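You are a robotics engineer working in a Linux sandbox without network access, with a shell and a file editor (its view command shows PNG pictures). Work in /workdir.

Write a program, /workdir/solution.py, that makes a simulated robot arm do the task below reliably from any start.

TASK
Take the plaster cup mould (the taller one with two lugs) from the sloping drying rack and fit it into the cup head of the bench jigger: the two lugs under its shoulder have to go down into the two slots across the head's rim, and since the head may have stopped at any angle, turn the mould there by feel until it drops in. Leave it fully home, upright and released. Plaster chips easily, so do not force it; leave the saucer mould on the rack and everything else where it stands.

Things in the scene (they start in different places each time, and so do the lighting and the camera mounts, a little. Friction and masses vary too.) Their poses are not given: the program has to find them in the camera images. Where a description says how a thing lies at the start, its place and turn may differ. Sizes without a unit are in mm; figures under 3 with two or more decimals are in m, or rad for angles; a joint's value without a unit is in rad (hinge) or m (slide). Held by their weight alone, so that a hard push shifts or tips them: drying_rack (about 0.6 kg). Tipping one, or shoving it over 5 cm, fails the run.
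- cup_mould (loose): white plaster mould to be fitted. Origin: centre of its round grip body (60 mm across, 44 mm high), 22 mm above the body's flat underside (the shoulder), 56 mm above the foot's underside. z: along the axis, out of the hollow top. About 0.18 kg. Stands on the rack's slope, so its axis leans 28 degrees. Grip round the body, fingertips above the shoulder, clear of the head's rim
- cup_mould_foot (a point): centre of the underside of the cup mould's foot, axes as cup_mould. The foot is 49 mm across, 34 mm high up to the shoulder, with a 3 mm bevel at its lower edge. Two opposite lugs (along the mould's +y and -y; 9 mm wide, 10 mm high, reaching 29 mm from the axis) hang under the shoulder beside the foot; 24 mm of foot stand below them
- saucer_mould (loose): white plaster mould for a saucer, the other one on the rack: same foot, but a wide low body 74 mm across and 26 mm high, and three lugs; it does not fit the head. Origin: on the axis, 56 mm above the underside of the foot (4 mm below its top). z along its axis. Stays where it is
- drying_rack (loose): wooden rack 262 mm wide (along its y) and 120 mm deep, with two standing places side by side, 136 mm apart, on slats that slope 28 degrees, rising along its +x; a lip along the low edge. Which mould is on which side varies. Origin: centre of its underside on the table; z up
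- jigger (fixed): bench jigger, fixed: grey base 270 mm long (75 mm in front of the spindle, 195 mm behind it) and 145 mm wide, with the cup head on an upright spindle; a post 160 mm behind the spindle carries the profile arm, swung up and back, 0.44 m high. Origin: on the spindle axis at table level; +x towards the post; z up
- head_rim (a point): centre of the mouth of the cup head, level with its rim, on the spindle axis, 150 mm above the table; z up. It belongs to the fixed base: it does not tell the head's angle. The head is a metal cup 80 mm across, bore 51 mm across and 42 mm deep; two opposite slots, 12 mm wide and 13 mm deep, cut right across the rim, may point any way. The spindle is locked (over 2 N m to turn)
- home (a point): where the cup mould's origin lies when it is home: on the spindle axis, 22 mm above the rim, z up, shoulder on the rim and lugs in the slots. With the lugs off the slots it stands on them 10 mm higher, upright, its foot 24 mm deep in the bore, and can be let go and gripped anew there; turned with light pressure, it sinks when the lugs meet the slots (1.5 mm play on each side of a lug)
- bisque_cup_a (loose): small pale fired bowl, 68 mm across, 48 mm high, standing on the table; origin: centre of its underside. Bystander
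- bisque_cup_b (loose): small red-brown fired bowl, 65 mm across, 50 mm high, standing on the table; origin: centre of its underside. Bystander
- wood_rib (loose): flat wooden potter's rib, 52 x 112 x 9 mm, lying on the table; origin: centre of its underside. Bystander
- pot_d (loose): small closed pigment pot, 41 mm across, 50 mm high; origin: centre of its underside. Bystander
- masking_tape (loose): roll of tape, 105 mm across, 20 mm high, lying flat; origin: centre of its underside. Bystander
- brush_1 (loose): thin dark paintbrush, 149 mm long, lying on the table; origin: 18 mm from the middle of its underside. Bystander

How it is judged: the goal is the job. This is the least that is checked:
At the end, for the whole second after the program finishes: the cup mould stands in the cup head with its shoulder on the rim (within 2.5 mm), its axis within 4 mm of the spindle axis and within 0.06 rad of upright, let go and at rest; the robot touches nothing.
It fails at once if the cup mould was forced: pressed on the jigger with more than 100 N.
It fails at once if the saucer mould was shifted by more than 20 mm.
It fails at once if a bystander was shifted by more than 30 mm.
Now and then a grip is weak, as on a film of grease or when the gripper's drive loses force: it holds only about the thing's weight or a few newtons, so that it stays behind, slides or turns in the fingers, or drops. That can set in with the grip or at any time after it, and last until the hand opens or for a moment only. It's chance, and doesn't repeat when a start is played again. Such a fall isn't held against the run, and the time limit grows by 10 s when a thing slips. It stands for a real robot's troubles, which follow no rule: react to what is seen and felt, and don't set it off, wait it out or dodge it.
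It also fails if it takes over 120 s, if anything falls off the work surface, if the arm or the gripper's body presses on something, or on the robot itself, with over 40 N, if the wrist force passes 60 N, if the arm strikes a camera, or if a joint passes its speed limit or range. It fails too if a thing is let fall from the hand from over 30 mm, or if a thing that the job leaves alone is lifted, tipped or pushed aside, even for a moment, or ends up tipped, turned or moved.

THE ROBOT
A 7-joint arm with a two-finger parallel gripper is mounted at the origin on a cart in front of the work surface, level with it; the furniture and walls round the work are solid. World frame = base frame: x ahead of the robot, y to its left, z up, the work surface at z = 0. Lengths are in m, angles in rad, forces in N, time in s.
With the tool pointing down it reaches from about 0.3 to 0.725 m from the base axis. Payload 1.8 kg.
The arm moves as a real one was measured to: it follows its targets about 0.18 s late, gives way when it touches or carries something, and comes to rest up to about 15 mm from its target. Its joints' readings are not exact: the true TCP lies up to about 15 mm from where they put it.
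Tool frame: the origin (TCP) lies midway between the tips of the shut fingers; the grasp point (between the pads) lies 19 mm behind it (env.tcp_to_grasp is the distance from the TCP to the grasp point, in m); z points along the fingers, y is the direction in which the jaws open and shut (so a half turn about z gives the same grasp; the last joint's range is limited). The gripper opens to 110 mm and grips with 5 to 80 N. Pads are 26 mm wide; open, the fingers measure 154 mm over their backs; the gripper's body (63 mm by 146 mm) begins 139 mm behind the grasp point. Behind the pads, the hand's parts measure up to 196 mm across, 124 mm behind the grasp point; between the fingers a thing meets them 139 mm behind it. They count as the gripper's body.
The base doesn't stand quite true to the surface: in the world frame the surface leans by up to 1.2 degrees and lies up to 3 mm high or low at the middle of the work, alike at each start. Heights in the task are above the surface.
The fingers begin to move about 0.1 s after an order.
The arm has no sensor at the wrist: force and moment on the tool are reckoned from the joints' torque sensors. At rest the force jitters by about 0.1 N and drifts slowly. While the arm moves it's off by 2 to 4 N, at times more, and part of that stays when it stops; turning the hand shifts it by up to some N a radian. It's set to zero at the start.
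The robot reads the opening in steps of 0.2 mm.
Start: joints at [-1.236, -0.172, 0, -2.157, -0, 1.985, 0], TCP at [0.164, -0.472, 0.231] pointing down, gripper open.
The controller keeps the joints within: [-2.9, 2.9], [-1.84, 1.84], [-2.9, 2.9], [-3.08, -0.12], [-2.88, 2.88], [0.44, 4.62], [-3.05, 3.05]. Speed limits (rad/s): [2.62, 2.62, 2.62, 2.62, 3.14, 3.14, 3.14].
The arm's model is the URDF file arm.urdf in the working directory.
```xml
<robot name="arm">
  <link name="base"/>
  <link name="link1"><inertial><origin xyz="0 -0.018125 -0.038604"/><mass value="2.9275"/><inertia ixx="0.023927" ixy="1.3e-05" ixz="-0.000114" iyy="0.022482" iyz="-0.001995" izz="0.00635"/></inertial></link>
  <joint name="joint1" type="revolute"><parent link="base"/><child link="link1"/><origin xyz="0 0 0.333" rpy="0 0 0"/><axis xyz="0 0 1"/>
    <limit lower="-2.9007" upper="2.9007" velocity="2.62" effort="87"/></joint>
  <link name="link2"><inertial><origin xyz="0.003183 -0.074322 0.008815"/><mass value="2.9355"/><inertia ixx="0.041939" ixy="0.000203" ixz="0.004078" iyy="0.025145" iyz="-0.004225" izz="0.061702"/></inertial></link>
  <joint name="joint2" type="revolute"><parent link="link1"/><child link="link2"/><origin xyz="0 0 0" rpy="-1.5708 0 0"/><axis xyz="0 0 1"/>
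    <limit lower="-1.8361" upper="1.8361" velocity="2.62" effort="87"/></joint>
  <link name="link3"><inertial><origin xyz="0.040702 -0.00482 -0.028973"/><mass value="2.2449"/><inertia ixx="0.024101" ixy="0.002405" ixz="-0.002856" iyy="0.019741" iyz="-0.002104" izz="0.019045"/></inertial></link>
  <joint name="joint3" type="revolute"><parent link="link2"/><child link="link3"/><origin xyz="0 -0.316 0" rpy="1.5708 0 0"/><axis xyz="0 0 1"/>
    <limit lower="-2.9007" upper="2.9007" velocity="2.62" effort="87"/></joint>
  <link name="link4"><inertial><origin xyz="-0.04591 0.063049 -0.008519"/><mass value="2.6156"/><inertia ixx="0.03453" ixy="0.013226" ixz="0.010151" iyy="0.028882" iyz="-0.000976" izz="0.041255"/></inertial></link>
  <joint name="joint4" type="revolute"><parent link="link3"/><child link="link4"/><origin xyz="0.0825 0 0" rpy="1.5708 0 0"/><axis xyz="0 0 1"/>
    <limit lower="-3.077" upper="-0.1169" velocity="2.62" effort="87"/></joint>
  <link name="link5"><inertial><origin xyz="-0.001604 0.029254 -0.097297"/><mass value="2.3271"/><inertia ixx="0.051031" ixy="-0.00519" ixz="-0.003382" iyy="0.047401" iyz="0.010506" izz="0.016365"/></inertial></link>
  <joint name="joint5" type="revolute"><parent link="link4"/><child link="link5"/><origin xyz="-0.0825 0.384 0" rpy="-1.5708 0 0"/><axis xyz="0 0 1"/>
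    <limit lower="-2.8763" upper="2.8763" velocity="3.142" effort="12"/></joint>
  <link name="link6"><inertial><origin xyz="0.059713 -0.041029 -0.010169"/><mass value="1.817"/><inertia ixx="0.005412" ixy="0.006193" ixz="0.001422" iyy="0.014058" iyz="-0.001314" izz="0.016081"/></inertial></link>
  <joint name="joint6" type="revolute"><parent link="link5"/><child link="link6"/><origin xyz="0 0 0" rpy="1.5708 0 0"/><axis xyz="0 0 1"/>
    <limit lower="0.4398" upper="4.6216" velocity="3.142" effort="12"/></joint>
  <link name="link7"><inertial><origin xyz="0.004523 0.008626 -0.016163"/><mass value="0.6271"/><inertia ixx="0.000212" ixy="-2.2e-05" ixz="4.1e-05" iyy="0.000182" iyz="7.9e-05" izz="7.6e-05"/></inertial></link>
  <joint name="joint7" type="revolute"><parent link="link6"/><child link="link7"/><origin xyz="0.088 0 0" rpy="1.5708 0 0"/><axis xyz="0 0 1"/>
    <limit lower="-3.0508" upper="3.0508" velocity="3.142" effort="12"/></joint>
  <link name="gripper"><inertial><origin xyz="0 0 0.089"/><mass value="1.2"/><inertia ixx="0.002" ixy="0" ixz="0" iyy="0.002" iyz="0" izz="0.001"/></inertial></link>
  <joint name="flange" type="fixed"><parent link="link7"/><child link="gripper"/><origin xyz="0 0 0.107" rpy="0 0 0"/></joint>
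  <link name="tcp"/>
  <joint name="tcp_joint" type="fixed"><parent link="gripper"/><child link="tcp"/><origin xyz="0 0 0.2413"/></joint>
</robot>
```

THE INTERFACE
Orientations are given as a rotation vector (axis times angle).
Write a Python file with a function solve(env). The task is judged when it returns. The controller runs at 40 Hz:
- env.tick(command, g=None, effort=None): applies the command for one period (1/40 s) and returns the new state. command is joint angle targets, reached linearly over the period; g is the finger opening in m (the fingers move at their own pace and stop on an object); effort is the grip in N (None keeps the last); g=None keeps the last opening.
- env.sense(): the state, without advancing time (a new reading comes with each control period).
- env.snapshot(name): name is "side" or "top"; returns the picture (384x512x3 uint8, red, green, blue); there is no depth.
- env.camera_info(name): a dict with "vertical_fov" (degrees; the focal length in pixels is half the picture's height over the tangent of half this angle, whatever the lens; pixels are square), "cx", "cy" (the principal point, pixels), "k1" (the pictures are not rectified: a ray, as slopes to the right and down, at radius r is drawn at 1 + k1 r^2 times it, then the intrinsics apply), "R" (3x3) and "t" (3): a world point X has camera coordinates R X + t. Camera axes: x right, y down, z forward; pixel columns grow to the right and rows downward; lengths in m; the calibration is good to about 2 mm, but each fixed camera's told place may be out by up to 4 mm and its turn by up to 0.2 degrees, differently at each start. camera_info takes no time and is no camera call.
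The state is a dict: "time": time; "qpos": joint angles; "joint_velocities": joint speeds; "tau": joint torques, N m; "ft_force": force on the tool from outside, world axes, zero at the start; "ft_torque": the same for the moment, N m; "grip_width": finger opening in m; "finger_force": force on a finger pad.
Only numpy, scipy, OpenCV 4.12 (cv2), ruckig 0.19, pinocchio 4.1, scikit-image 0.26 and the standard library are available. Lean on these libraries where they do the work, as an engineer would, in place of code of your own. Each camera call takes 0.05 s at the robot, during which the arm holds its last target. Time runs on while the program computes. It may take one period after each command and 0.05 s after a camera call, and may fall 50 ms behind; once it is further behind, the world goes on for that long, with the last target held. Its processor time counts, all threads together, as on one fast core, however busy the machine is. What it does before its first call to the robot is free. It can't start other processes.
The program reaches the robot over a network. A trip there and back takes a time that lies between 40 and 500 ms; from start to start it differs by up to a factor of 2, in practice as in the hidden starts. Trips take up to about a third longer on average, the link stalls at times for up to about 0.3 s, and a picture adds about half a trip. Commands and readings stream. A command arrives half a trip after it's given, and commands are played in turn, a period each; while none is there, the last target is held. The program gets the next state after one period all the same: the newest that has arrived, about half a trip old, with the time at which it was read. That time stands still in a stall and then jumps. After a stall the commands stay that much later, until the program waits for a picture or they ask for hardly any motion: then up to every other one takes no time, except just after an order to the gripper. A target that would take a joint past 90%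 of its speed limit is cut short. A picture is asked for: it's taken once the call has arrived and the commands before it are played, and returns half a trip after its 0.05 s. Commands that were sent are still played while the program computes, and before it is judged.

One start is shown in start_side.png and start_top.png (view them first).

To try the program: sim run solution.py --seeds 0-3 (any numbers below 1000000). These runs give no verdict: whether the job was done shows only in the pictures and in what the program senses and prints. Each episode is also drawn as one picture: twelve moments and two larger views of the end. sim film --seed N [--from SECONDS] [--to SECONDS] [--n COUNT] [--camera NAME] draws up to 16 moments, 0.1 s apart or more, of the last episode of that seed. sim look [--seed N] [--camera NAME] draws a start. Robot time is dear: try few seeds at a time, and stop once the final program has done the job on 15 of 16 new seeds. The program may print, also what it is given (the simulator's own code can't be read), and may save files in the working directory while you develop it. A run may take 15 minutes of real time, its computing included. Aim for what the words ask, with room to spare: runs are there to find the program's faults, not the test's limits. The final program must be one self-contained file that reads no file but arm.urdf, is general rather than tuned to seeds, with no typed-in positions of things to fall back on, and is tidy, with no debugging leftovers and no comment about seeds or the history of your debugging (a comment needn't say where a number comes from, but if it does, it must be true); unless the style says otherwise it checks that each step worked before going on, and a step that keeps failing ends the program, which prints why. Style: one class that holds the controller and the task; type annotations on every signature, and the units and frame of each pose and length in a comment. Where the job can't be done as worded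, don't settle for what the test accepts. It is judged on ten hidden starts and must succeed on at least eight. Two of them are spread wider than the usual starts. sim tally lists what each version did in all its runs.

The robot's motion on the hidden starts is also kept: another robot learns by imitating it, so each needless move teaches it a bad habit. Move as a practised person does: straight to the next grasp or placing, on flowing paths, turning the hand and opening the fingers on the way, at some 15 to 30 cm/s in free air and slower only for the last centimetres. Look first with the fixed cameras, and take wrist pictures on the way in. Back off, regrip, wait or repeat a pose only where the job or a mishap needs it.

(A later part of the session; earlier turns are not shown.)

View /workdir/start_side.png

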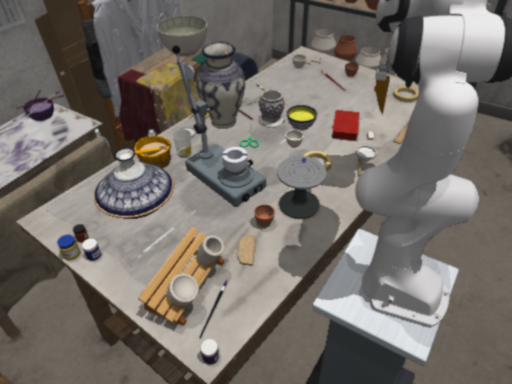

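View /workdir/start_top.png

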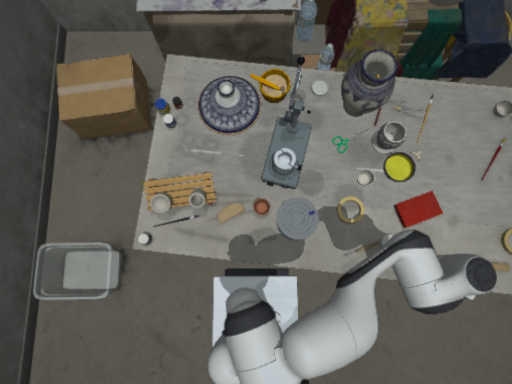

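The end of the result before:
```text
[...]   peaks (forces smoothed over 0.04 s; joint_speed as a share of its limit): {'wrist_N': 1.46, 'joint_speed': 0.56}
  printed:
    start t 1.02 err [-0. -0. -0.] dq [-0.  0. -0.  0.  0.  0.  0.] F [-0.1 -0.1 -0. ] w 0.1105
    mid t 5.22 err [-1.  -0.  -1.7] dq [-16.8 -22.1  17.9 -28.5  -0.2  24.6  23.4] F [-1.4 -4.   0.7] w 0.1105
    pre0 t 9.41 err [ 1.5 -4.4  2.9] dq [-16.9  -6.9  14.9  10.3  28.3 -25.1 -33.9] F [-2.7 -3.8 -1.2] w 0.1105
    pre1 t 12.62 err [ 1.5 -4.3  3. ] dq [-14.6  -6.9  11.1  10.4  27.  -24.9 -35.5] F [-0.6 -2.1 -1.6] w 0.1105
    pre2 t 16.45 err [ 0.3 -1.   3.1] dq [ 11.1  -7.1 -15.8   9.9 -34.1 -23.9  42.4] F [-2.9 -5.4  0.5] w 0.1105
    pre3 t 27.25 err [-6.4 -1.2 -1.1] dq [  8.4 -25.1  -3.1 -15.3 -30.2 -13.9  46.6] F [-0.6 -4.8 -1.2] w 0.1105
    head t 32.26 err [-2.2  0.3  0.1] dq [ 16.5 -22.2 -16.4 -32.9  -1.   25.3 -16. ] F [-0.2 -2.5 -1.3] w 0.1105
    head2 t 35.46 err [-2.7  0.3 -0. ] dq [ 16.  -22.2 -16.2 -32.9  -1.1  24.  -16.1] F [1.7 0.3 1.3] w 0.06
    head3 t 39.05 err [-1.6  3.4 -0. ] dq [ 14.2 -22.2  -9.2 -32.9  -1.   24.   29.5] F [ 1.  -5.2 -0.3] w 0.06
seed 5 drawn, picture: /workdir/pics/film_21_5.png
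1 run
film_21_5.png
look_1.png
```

```bash
cd /workdir; python - <<'E'
import sys;sys.path.insert(0,'dev')
from common import *
from rob import fk
d=pickle.load(open('data/e1_5.pkl','rb'));c={n:Cam(d['info'][n]) for n in d['info']}
for n in c:
  T=[]
  for p in d['pics']:
    if p['tag']=='pre3':continue
    a,R=fk(p['st']['qpos']);u=c[n].proj(a-R[:,2]*.06);t=crop(p[n],u,60,4)
    w=p['st']['grip_width']/2
    for s in (-1,1):
        for X in ([0,s*w,0],[.013,s*w,-.019],[-.013,s*w,-.019],[0,s*w,-.1]):
            cv2.circle(t,tuple(np.round((c[n].proj(a+R@X)-u)*4+240).astype(int).tolist()),2,(0,255,0),-1)
    T.append(t)
  cv2.imwrite(f'/tmp/{n}.png',np.vstack([np.hstack(T[:4]),np.hstack(T[4:])])[...,::-1])
E
```

View /tmp/side.png

View /tmp/top.png

View /workdir/pics/film_21_5.png

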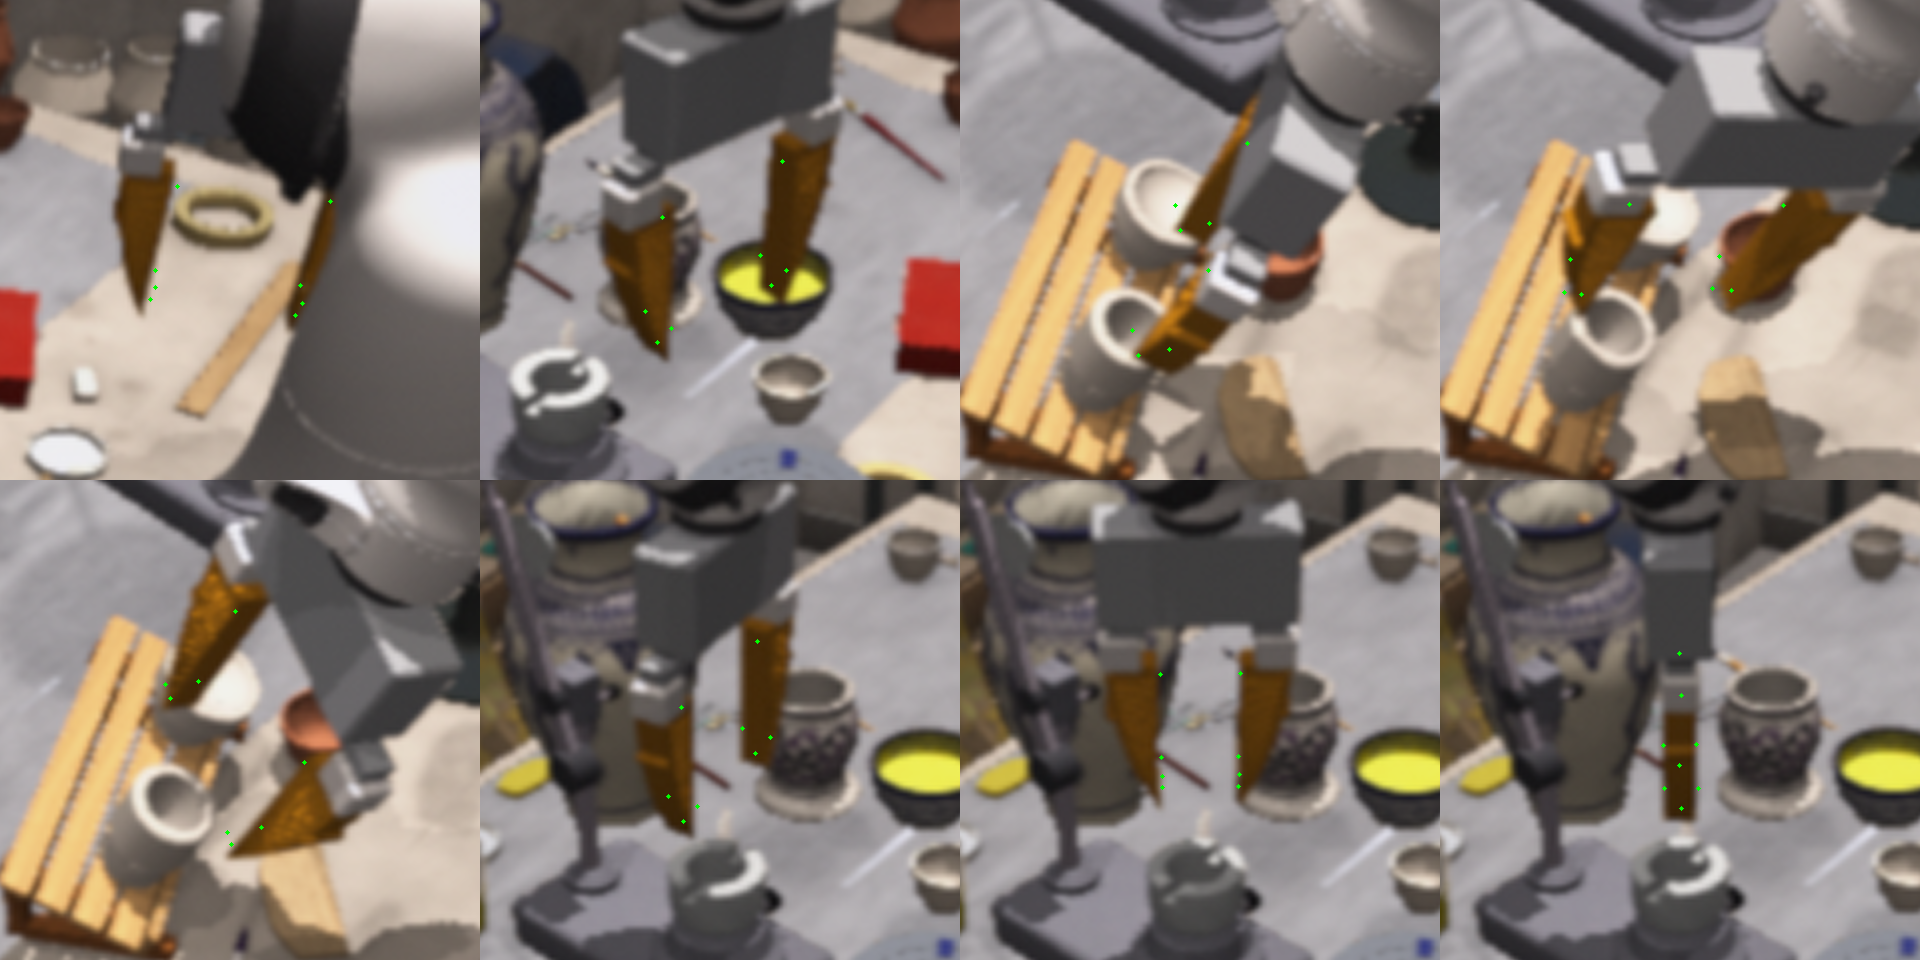

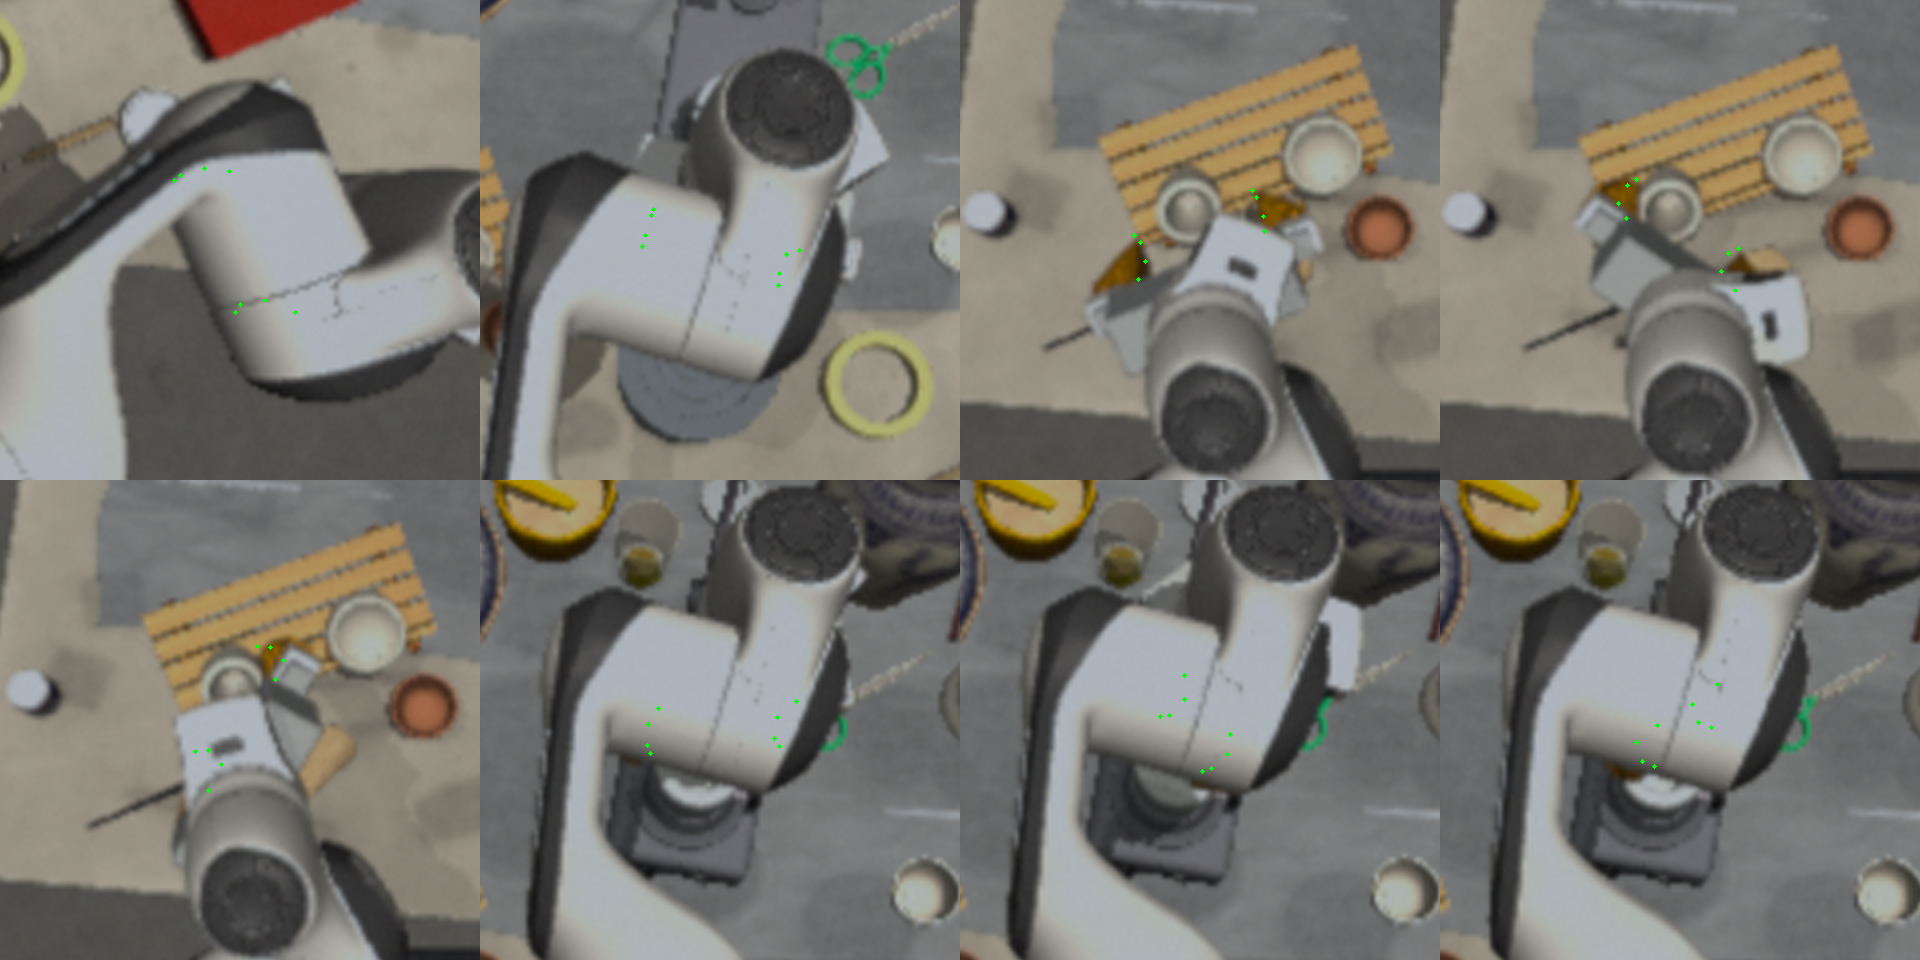

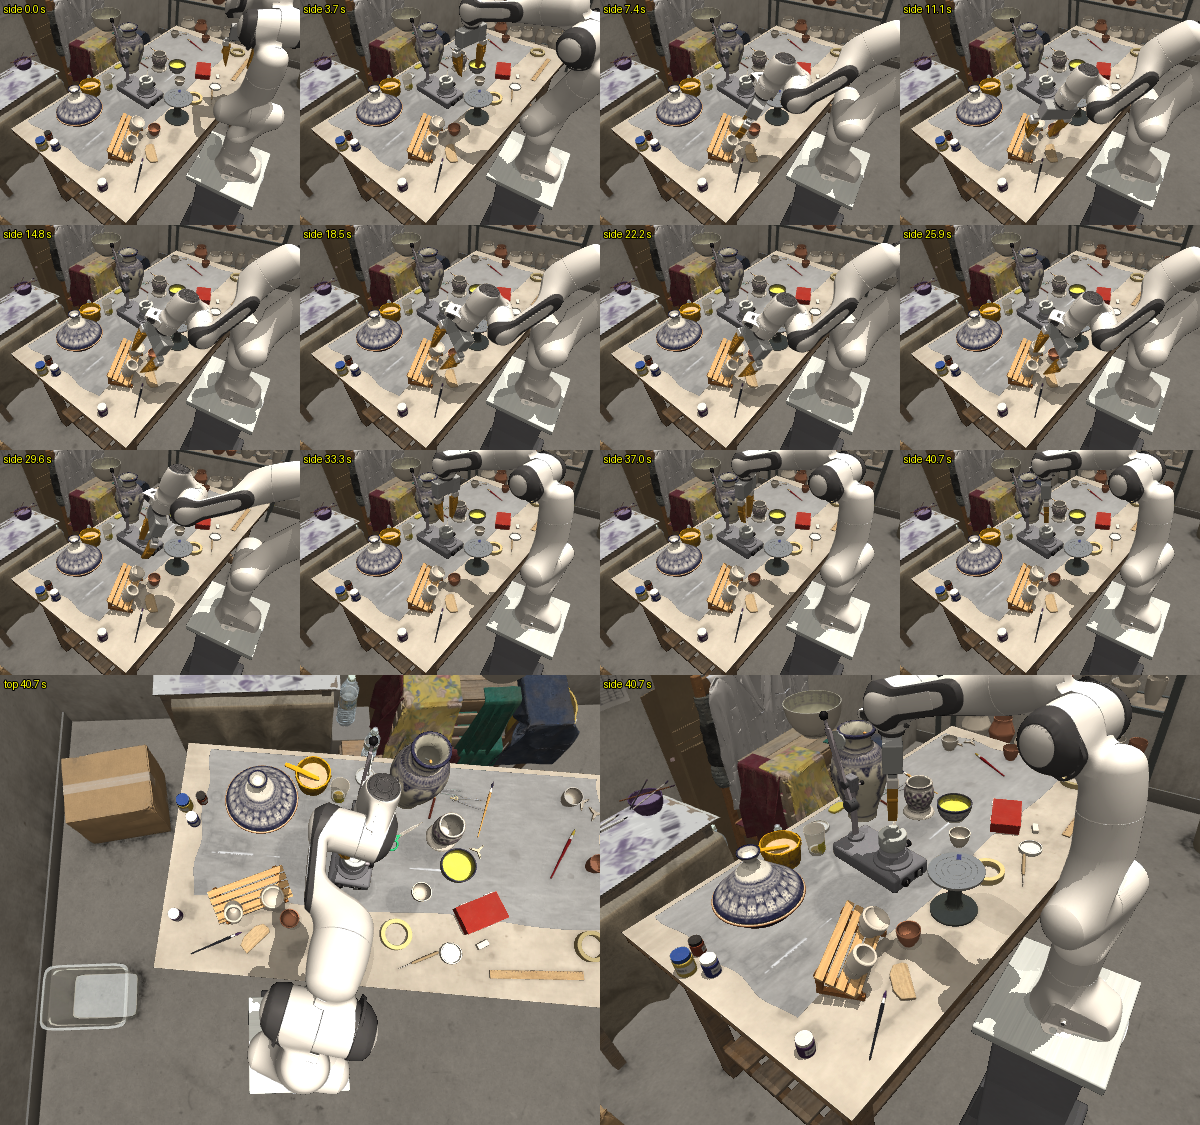

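```bash
cd /workdir; cat >> dev/common.py <<'E'
def plot(panels,name,W=1800,H=170):
    out=[]
    for title,t,ys in panels:
        im=np.full((H,W,3),255,np.uint8);ys=np.atleast_2d(np.array(ys,float));lo,hi=np.nanmin(ys),np.nanmax(ys)+1e-9;t=np.array(t)
        X=(t-t[0])/(t[-1]-t[0])*(W-70)+65
        for k in np.arange(np.ceil(t[0]),t[-1]):
            x=int((k-t[0])/(t[-1]-t[0])*(W-70)+65);cv2.line(im,(x,0),(x,H),(230,230,230));cv2.putText(im,'%d'%k,(x,H-2),0,.35,(90,90,90))
        Y=lambda y:H-10-(y-lo)/(hi-lo)*(H-25)
        if lo<0<hi:cv2.line(im,(65,int(Y(0))),(W,int(Y(0))),(180,180,180))
        for y,c in zip(ys,[(0,0,255),(0,150,0),(255,0,0),(0,0,0),(200,0,200),(0,180,200)]):cv2.polylines(im,[np.int32(np.c_[X,Y(y)]*8)],False,c,1,cv2.LINE_AA,3)
        cv2.putText(im,title,(70,12),0,.45,(0,0,0));cv2.putText(im,'%.3g'%hi,(0,18),0,.45,(0,0,0));cv2.putText(im,'%.3g'%lo,(0,H-8),0,.45,(0,0,0));im[-1]=0;out.append(im)
    cv2.imwrite(name,np.vstack(out))
E
python - <<'E'
import sys;sys.path.insert(0,'dev')
from common import *
from rob import *
d=pickle.load(open('data/e1_5.pkl','rb'));L=d['log'];A=lambda k:np.array([l[k] for l in L])
t=np.arange(len(L))/40;q=A('qpos');c=A('cmd');print(A('time')[:60])
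g=np.array([pin.computeGeneralizedGravity(M,D,x).copy() for x in q])
P=np.array([fk(x)[0] for x in q]);C=np.array([fk(x)[0] for x in c])
cs=np.roll(c,12,0);cs[:12]=c[0]
plot([('j%d err*30, tau-g, vel'%(j+1),t,[30*(cs-q)[:,j],(A('tau')-g)[:,j],A('joint_velocities')[:,j]]) for j in range(7)]+[('F',t,A('ft_force').T),('T',t,A('ft_torque').T)],'/tmp/a.png')
s=slice(480,900);plot([('xyz'[j],t[s],[1e3*C[s,j],1e3*P[s,j]]) for j in range(3)]+[('j%d'%(j+1),t[s],[c[s,j],q[s,j]]) for j in range(7)],'/tmp/b.png',H=140)
E
```

View /tmp/a.png

View /tmp/b.png

```text
[0.9833 1.0167 1.0333 1.075  1.1    1.1167 1.1417 1.1667 1.2    1.225
 1.25   1.275  1.2917 1.3167 1.35   1.3583 1.3833 1.425  1.4417 1.4667
 1.4833 1.5167 1.5417 1.5667 1.5917 1.625  1.65   1.6667 1.7    1.725
 1.75   1.775  1.8    1.825  1.85   1.8667 1.8917 1.9167 1.925  1.95
 2.     2.0167 2.0333 2.0667 2.1    2.1167 2.1417 2.175  2.2    2.225
 2.25   2.2667 2.2917 2.3167 2.35   2.375  2.4    2.4167 2.4417 2.475 ]
```

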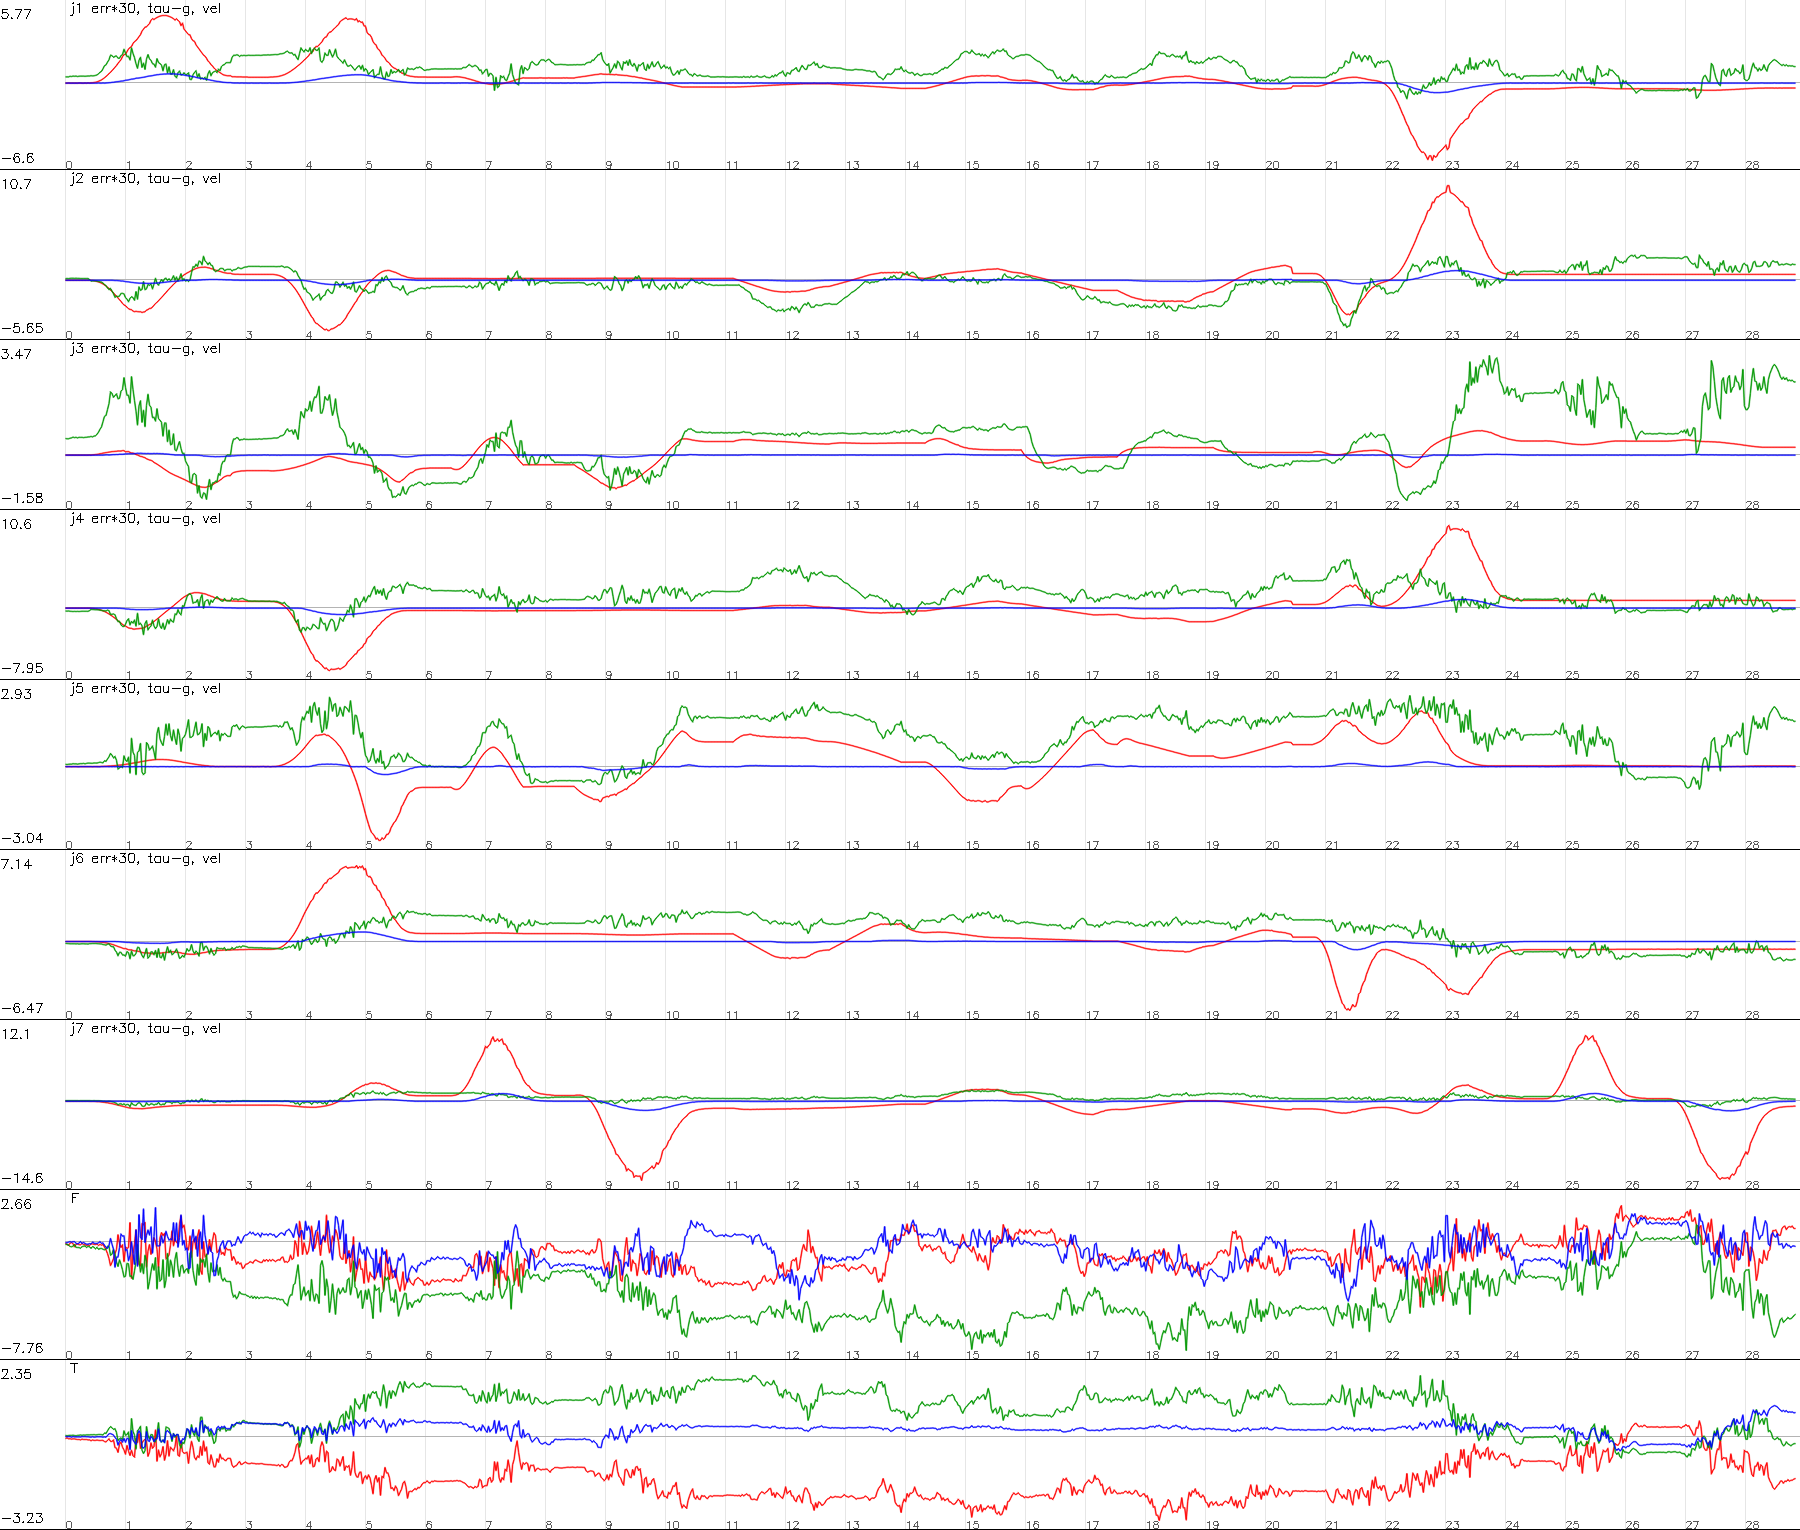

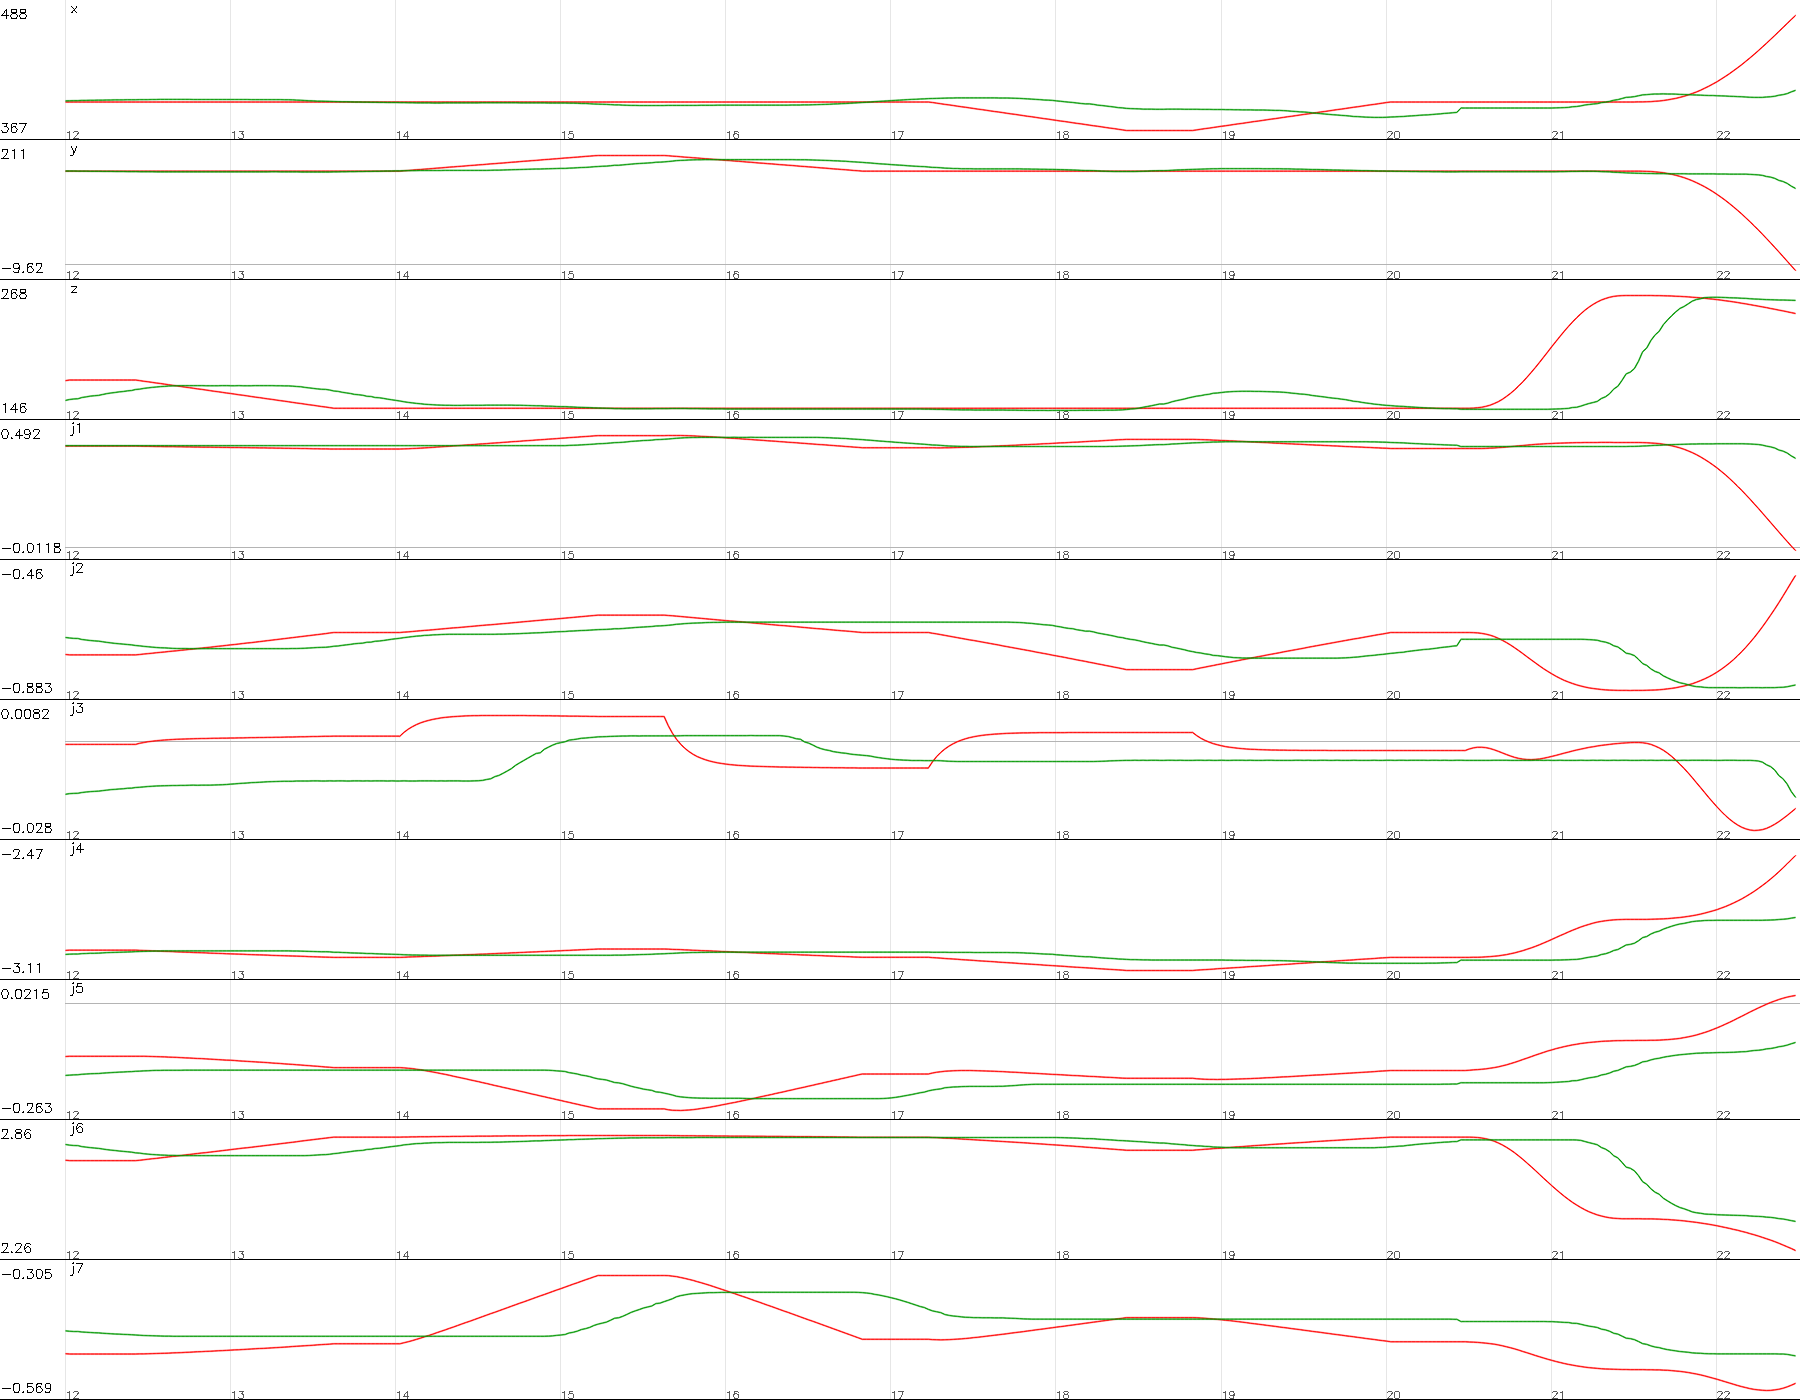

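```bash
cd /workdir; cat > dev/ident.py <<'E'
import sys;sys.path.insert(0,'/workdir/dev')
from common import *
from rob import *
from scipy.signal import savgol_filter
from scipy.optimize import least_squares
np.set_printoptions(precision=3,suppress=True,linewidth=200)
d=pickle.load(open('data/e1_5.pkl','rb'));L=d['log'];A=lambda k:np.array([l[k] for l in L])
br=[0]+[p['i']-2 for p in d['pics']]
segs=[]
for a,b in zip(br[:-1],br[1:]):
    if b-a<20:continue
    t=A('time')[a:b];i=np.arange(b-a);t0=np.median(t-i/40);tt=t0+i/40
    f=lambda k:np.array([np.interp(tt,t,x) for x in A(k)[a:b].T]).T
    q=f('qpos');v=savgol_filter(q,7,3,1,1/40,axis=0);ac=savgol_filter(q,11,3,2,1/40,axis=0);c=A('cmd')[a:b].copy();c[:,3]=np.maximum(c[:,3],-3.08)
    J=np.array([jac(x) for x in q]);Z=np.array([fk(x)[1][:,2] for x in q])
    dyn=np.array([pin.rnea(M,D,x,y,z)-pin.computeGeneralizedGravity(M,D,x) for x,y,z in zip(q,v,ac)])
    segs.append((q,v,ac,c,J,Z,dyn))
def terms(x,lags):
    Kq,Dq,f,b,arm=x[:35].reshape(5,7);kx,kr,dx,dr,off=x[35:40];out=[]
    for (q,v,ac,c,J,Z,dyn),lag in zip(segs,lags):
        i=np.arange(len(q));cc=np.array([np.interp(i-lag*40,i,y) for y in c.T]).T;e=cc-q
        Jv=J[:,:3]+np.cross(J[:,3:],-off*Z[:,:,None],axis=1);Jw=J[:,3:]
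        G=np.einsum('nki,nkj->nij',Jv,Jv);H=np.einsum('nki,nkj->nij',Jw,Jw)
        u=Kq*e-Dq*v+np.einsum('nij,nj->ni',G,kx*e-dx*v)+np.einsum('nij,nj->ni',H,kr*e-dr*v)-dyn-arm*ac
        out.append((u,v))
    return map(np.vstack,zip(*out))
x0=np.r_[[40,30,50,25,35,25,10],[4,6,5,5,3,2,1],[.8]*7,[0]*7,[.1]*7,400,15,37,2,.2413,[.4]*len(segs)]
sg=np.r_[[1]*7,[2]*7,[5]*7,[2]*7,[.3]*7,500,10,30,3,.3,[.2]*len(segs)]
def res(x):
    u,v=terms(x,x[40:]);f,b=x[14:21],x[21:28];r=(u-f*np.sign(v)-b)*(abs(v)>.012)
    return np.r_[r.ravel()/.2,(x-x0)/sg]
x=least_squares(res,x0,loss='soft_l1',x_scale=sg).x
print(x[:35].reshape(5,7),x[35:]);u,v=terms(x,x[40:]);t=np.arange(len(u))/40
plot([('j%d'%(j+1),t,[np.clip(u[:,j],-3,3),x[21+j]+x[14+j]*np.clip(v[:,j]/.012,-1,1)]) for j in range(7)],'/tmp/a.png')
E
python dev/ident.py
```

View /tmp/a.png

```text
[[32.539 19.198 49.251 19.872 31.991 21.648  7.63 ]
 [ 6.163  4.809  7.189  5.654  4.144  2.735  1.37 ]
 [ 0.634  0.781  0.649  0.987  0.913  0.428  0.389]
 [ 0.151 -0.177  0.043 -0.048  0.019  0.028 -0.092]
 [ 0.169 -0.096  0.116  0.237  0.216  0.104  0.087]] [322.626   9.889  35.821   1.524   0.245   0.382   0.387   0.396   0.385   0.394   0.395   0.386   0.391]
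```

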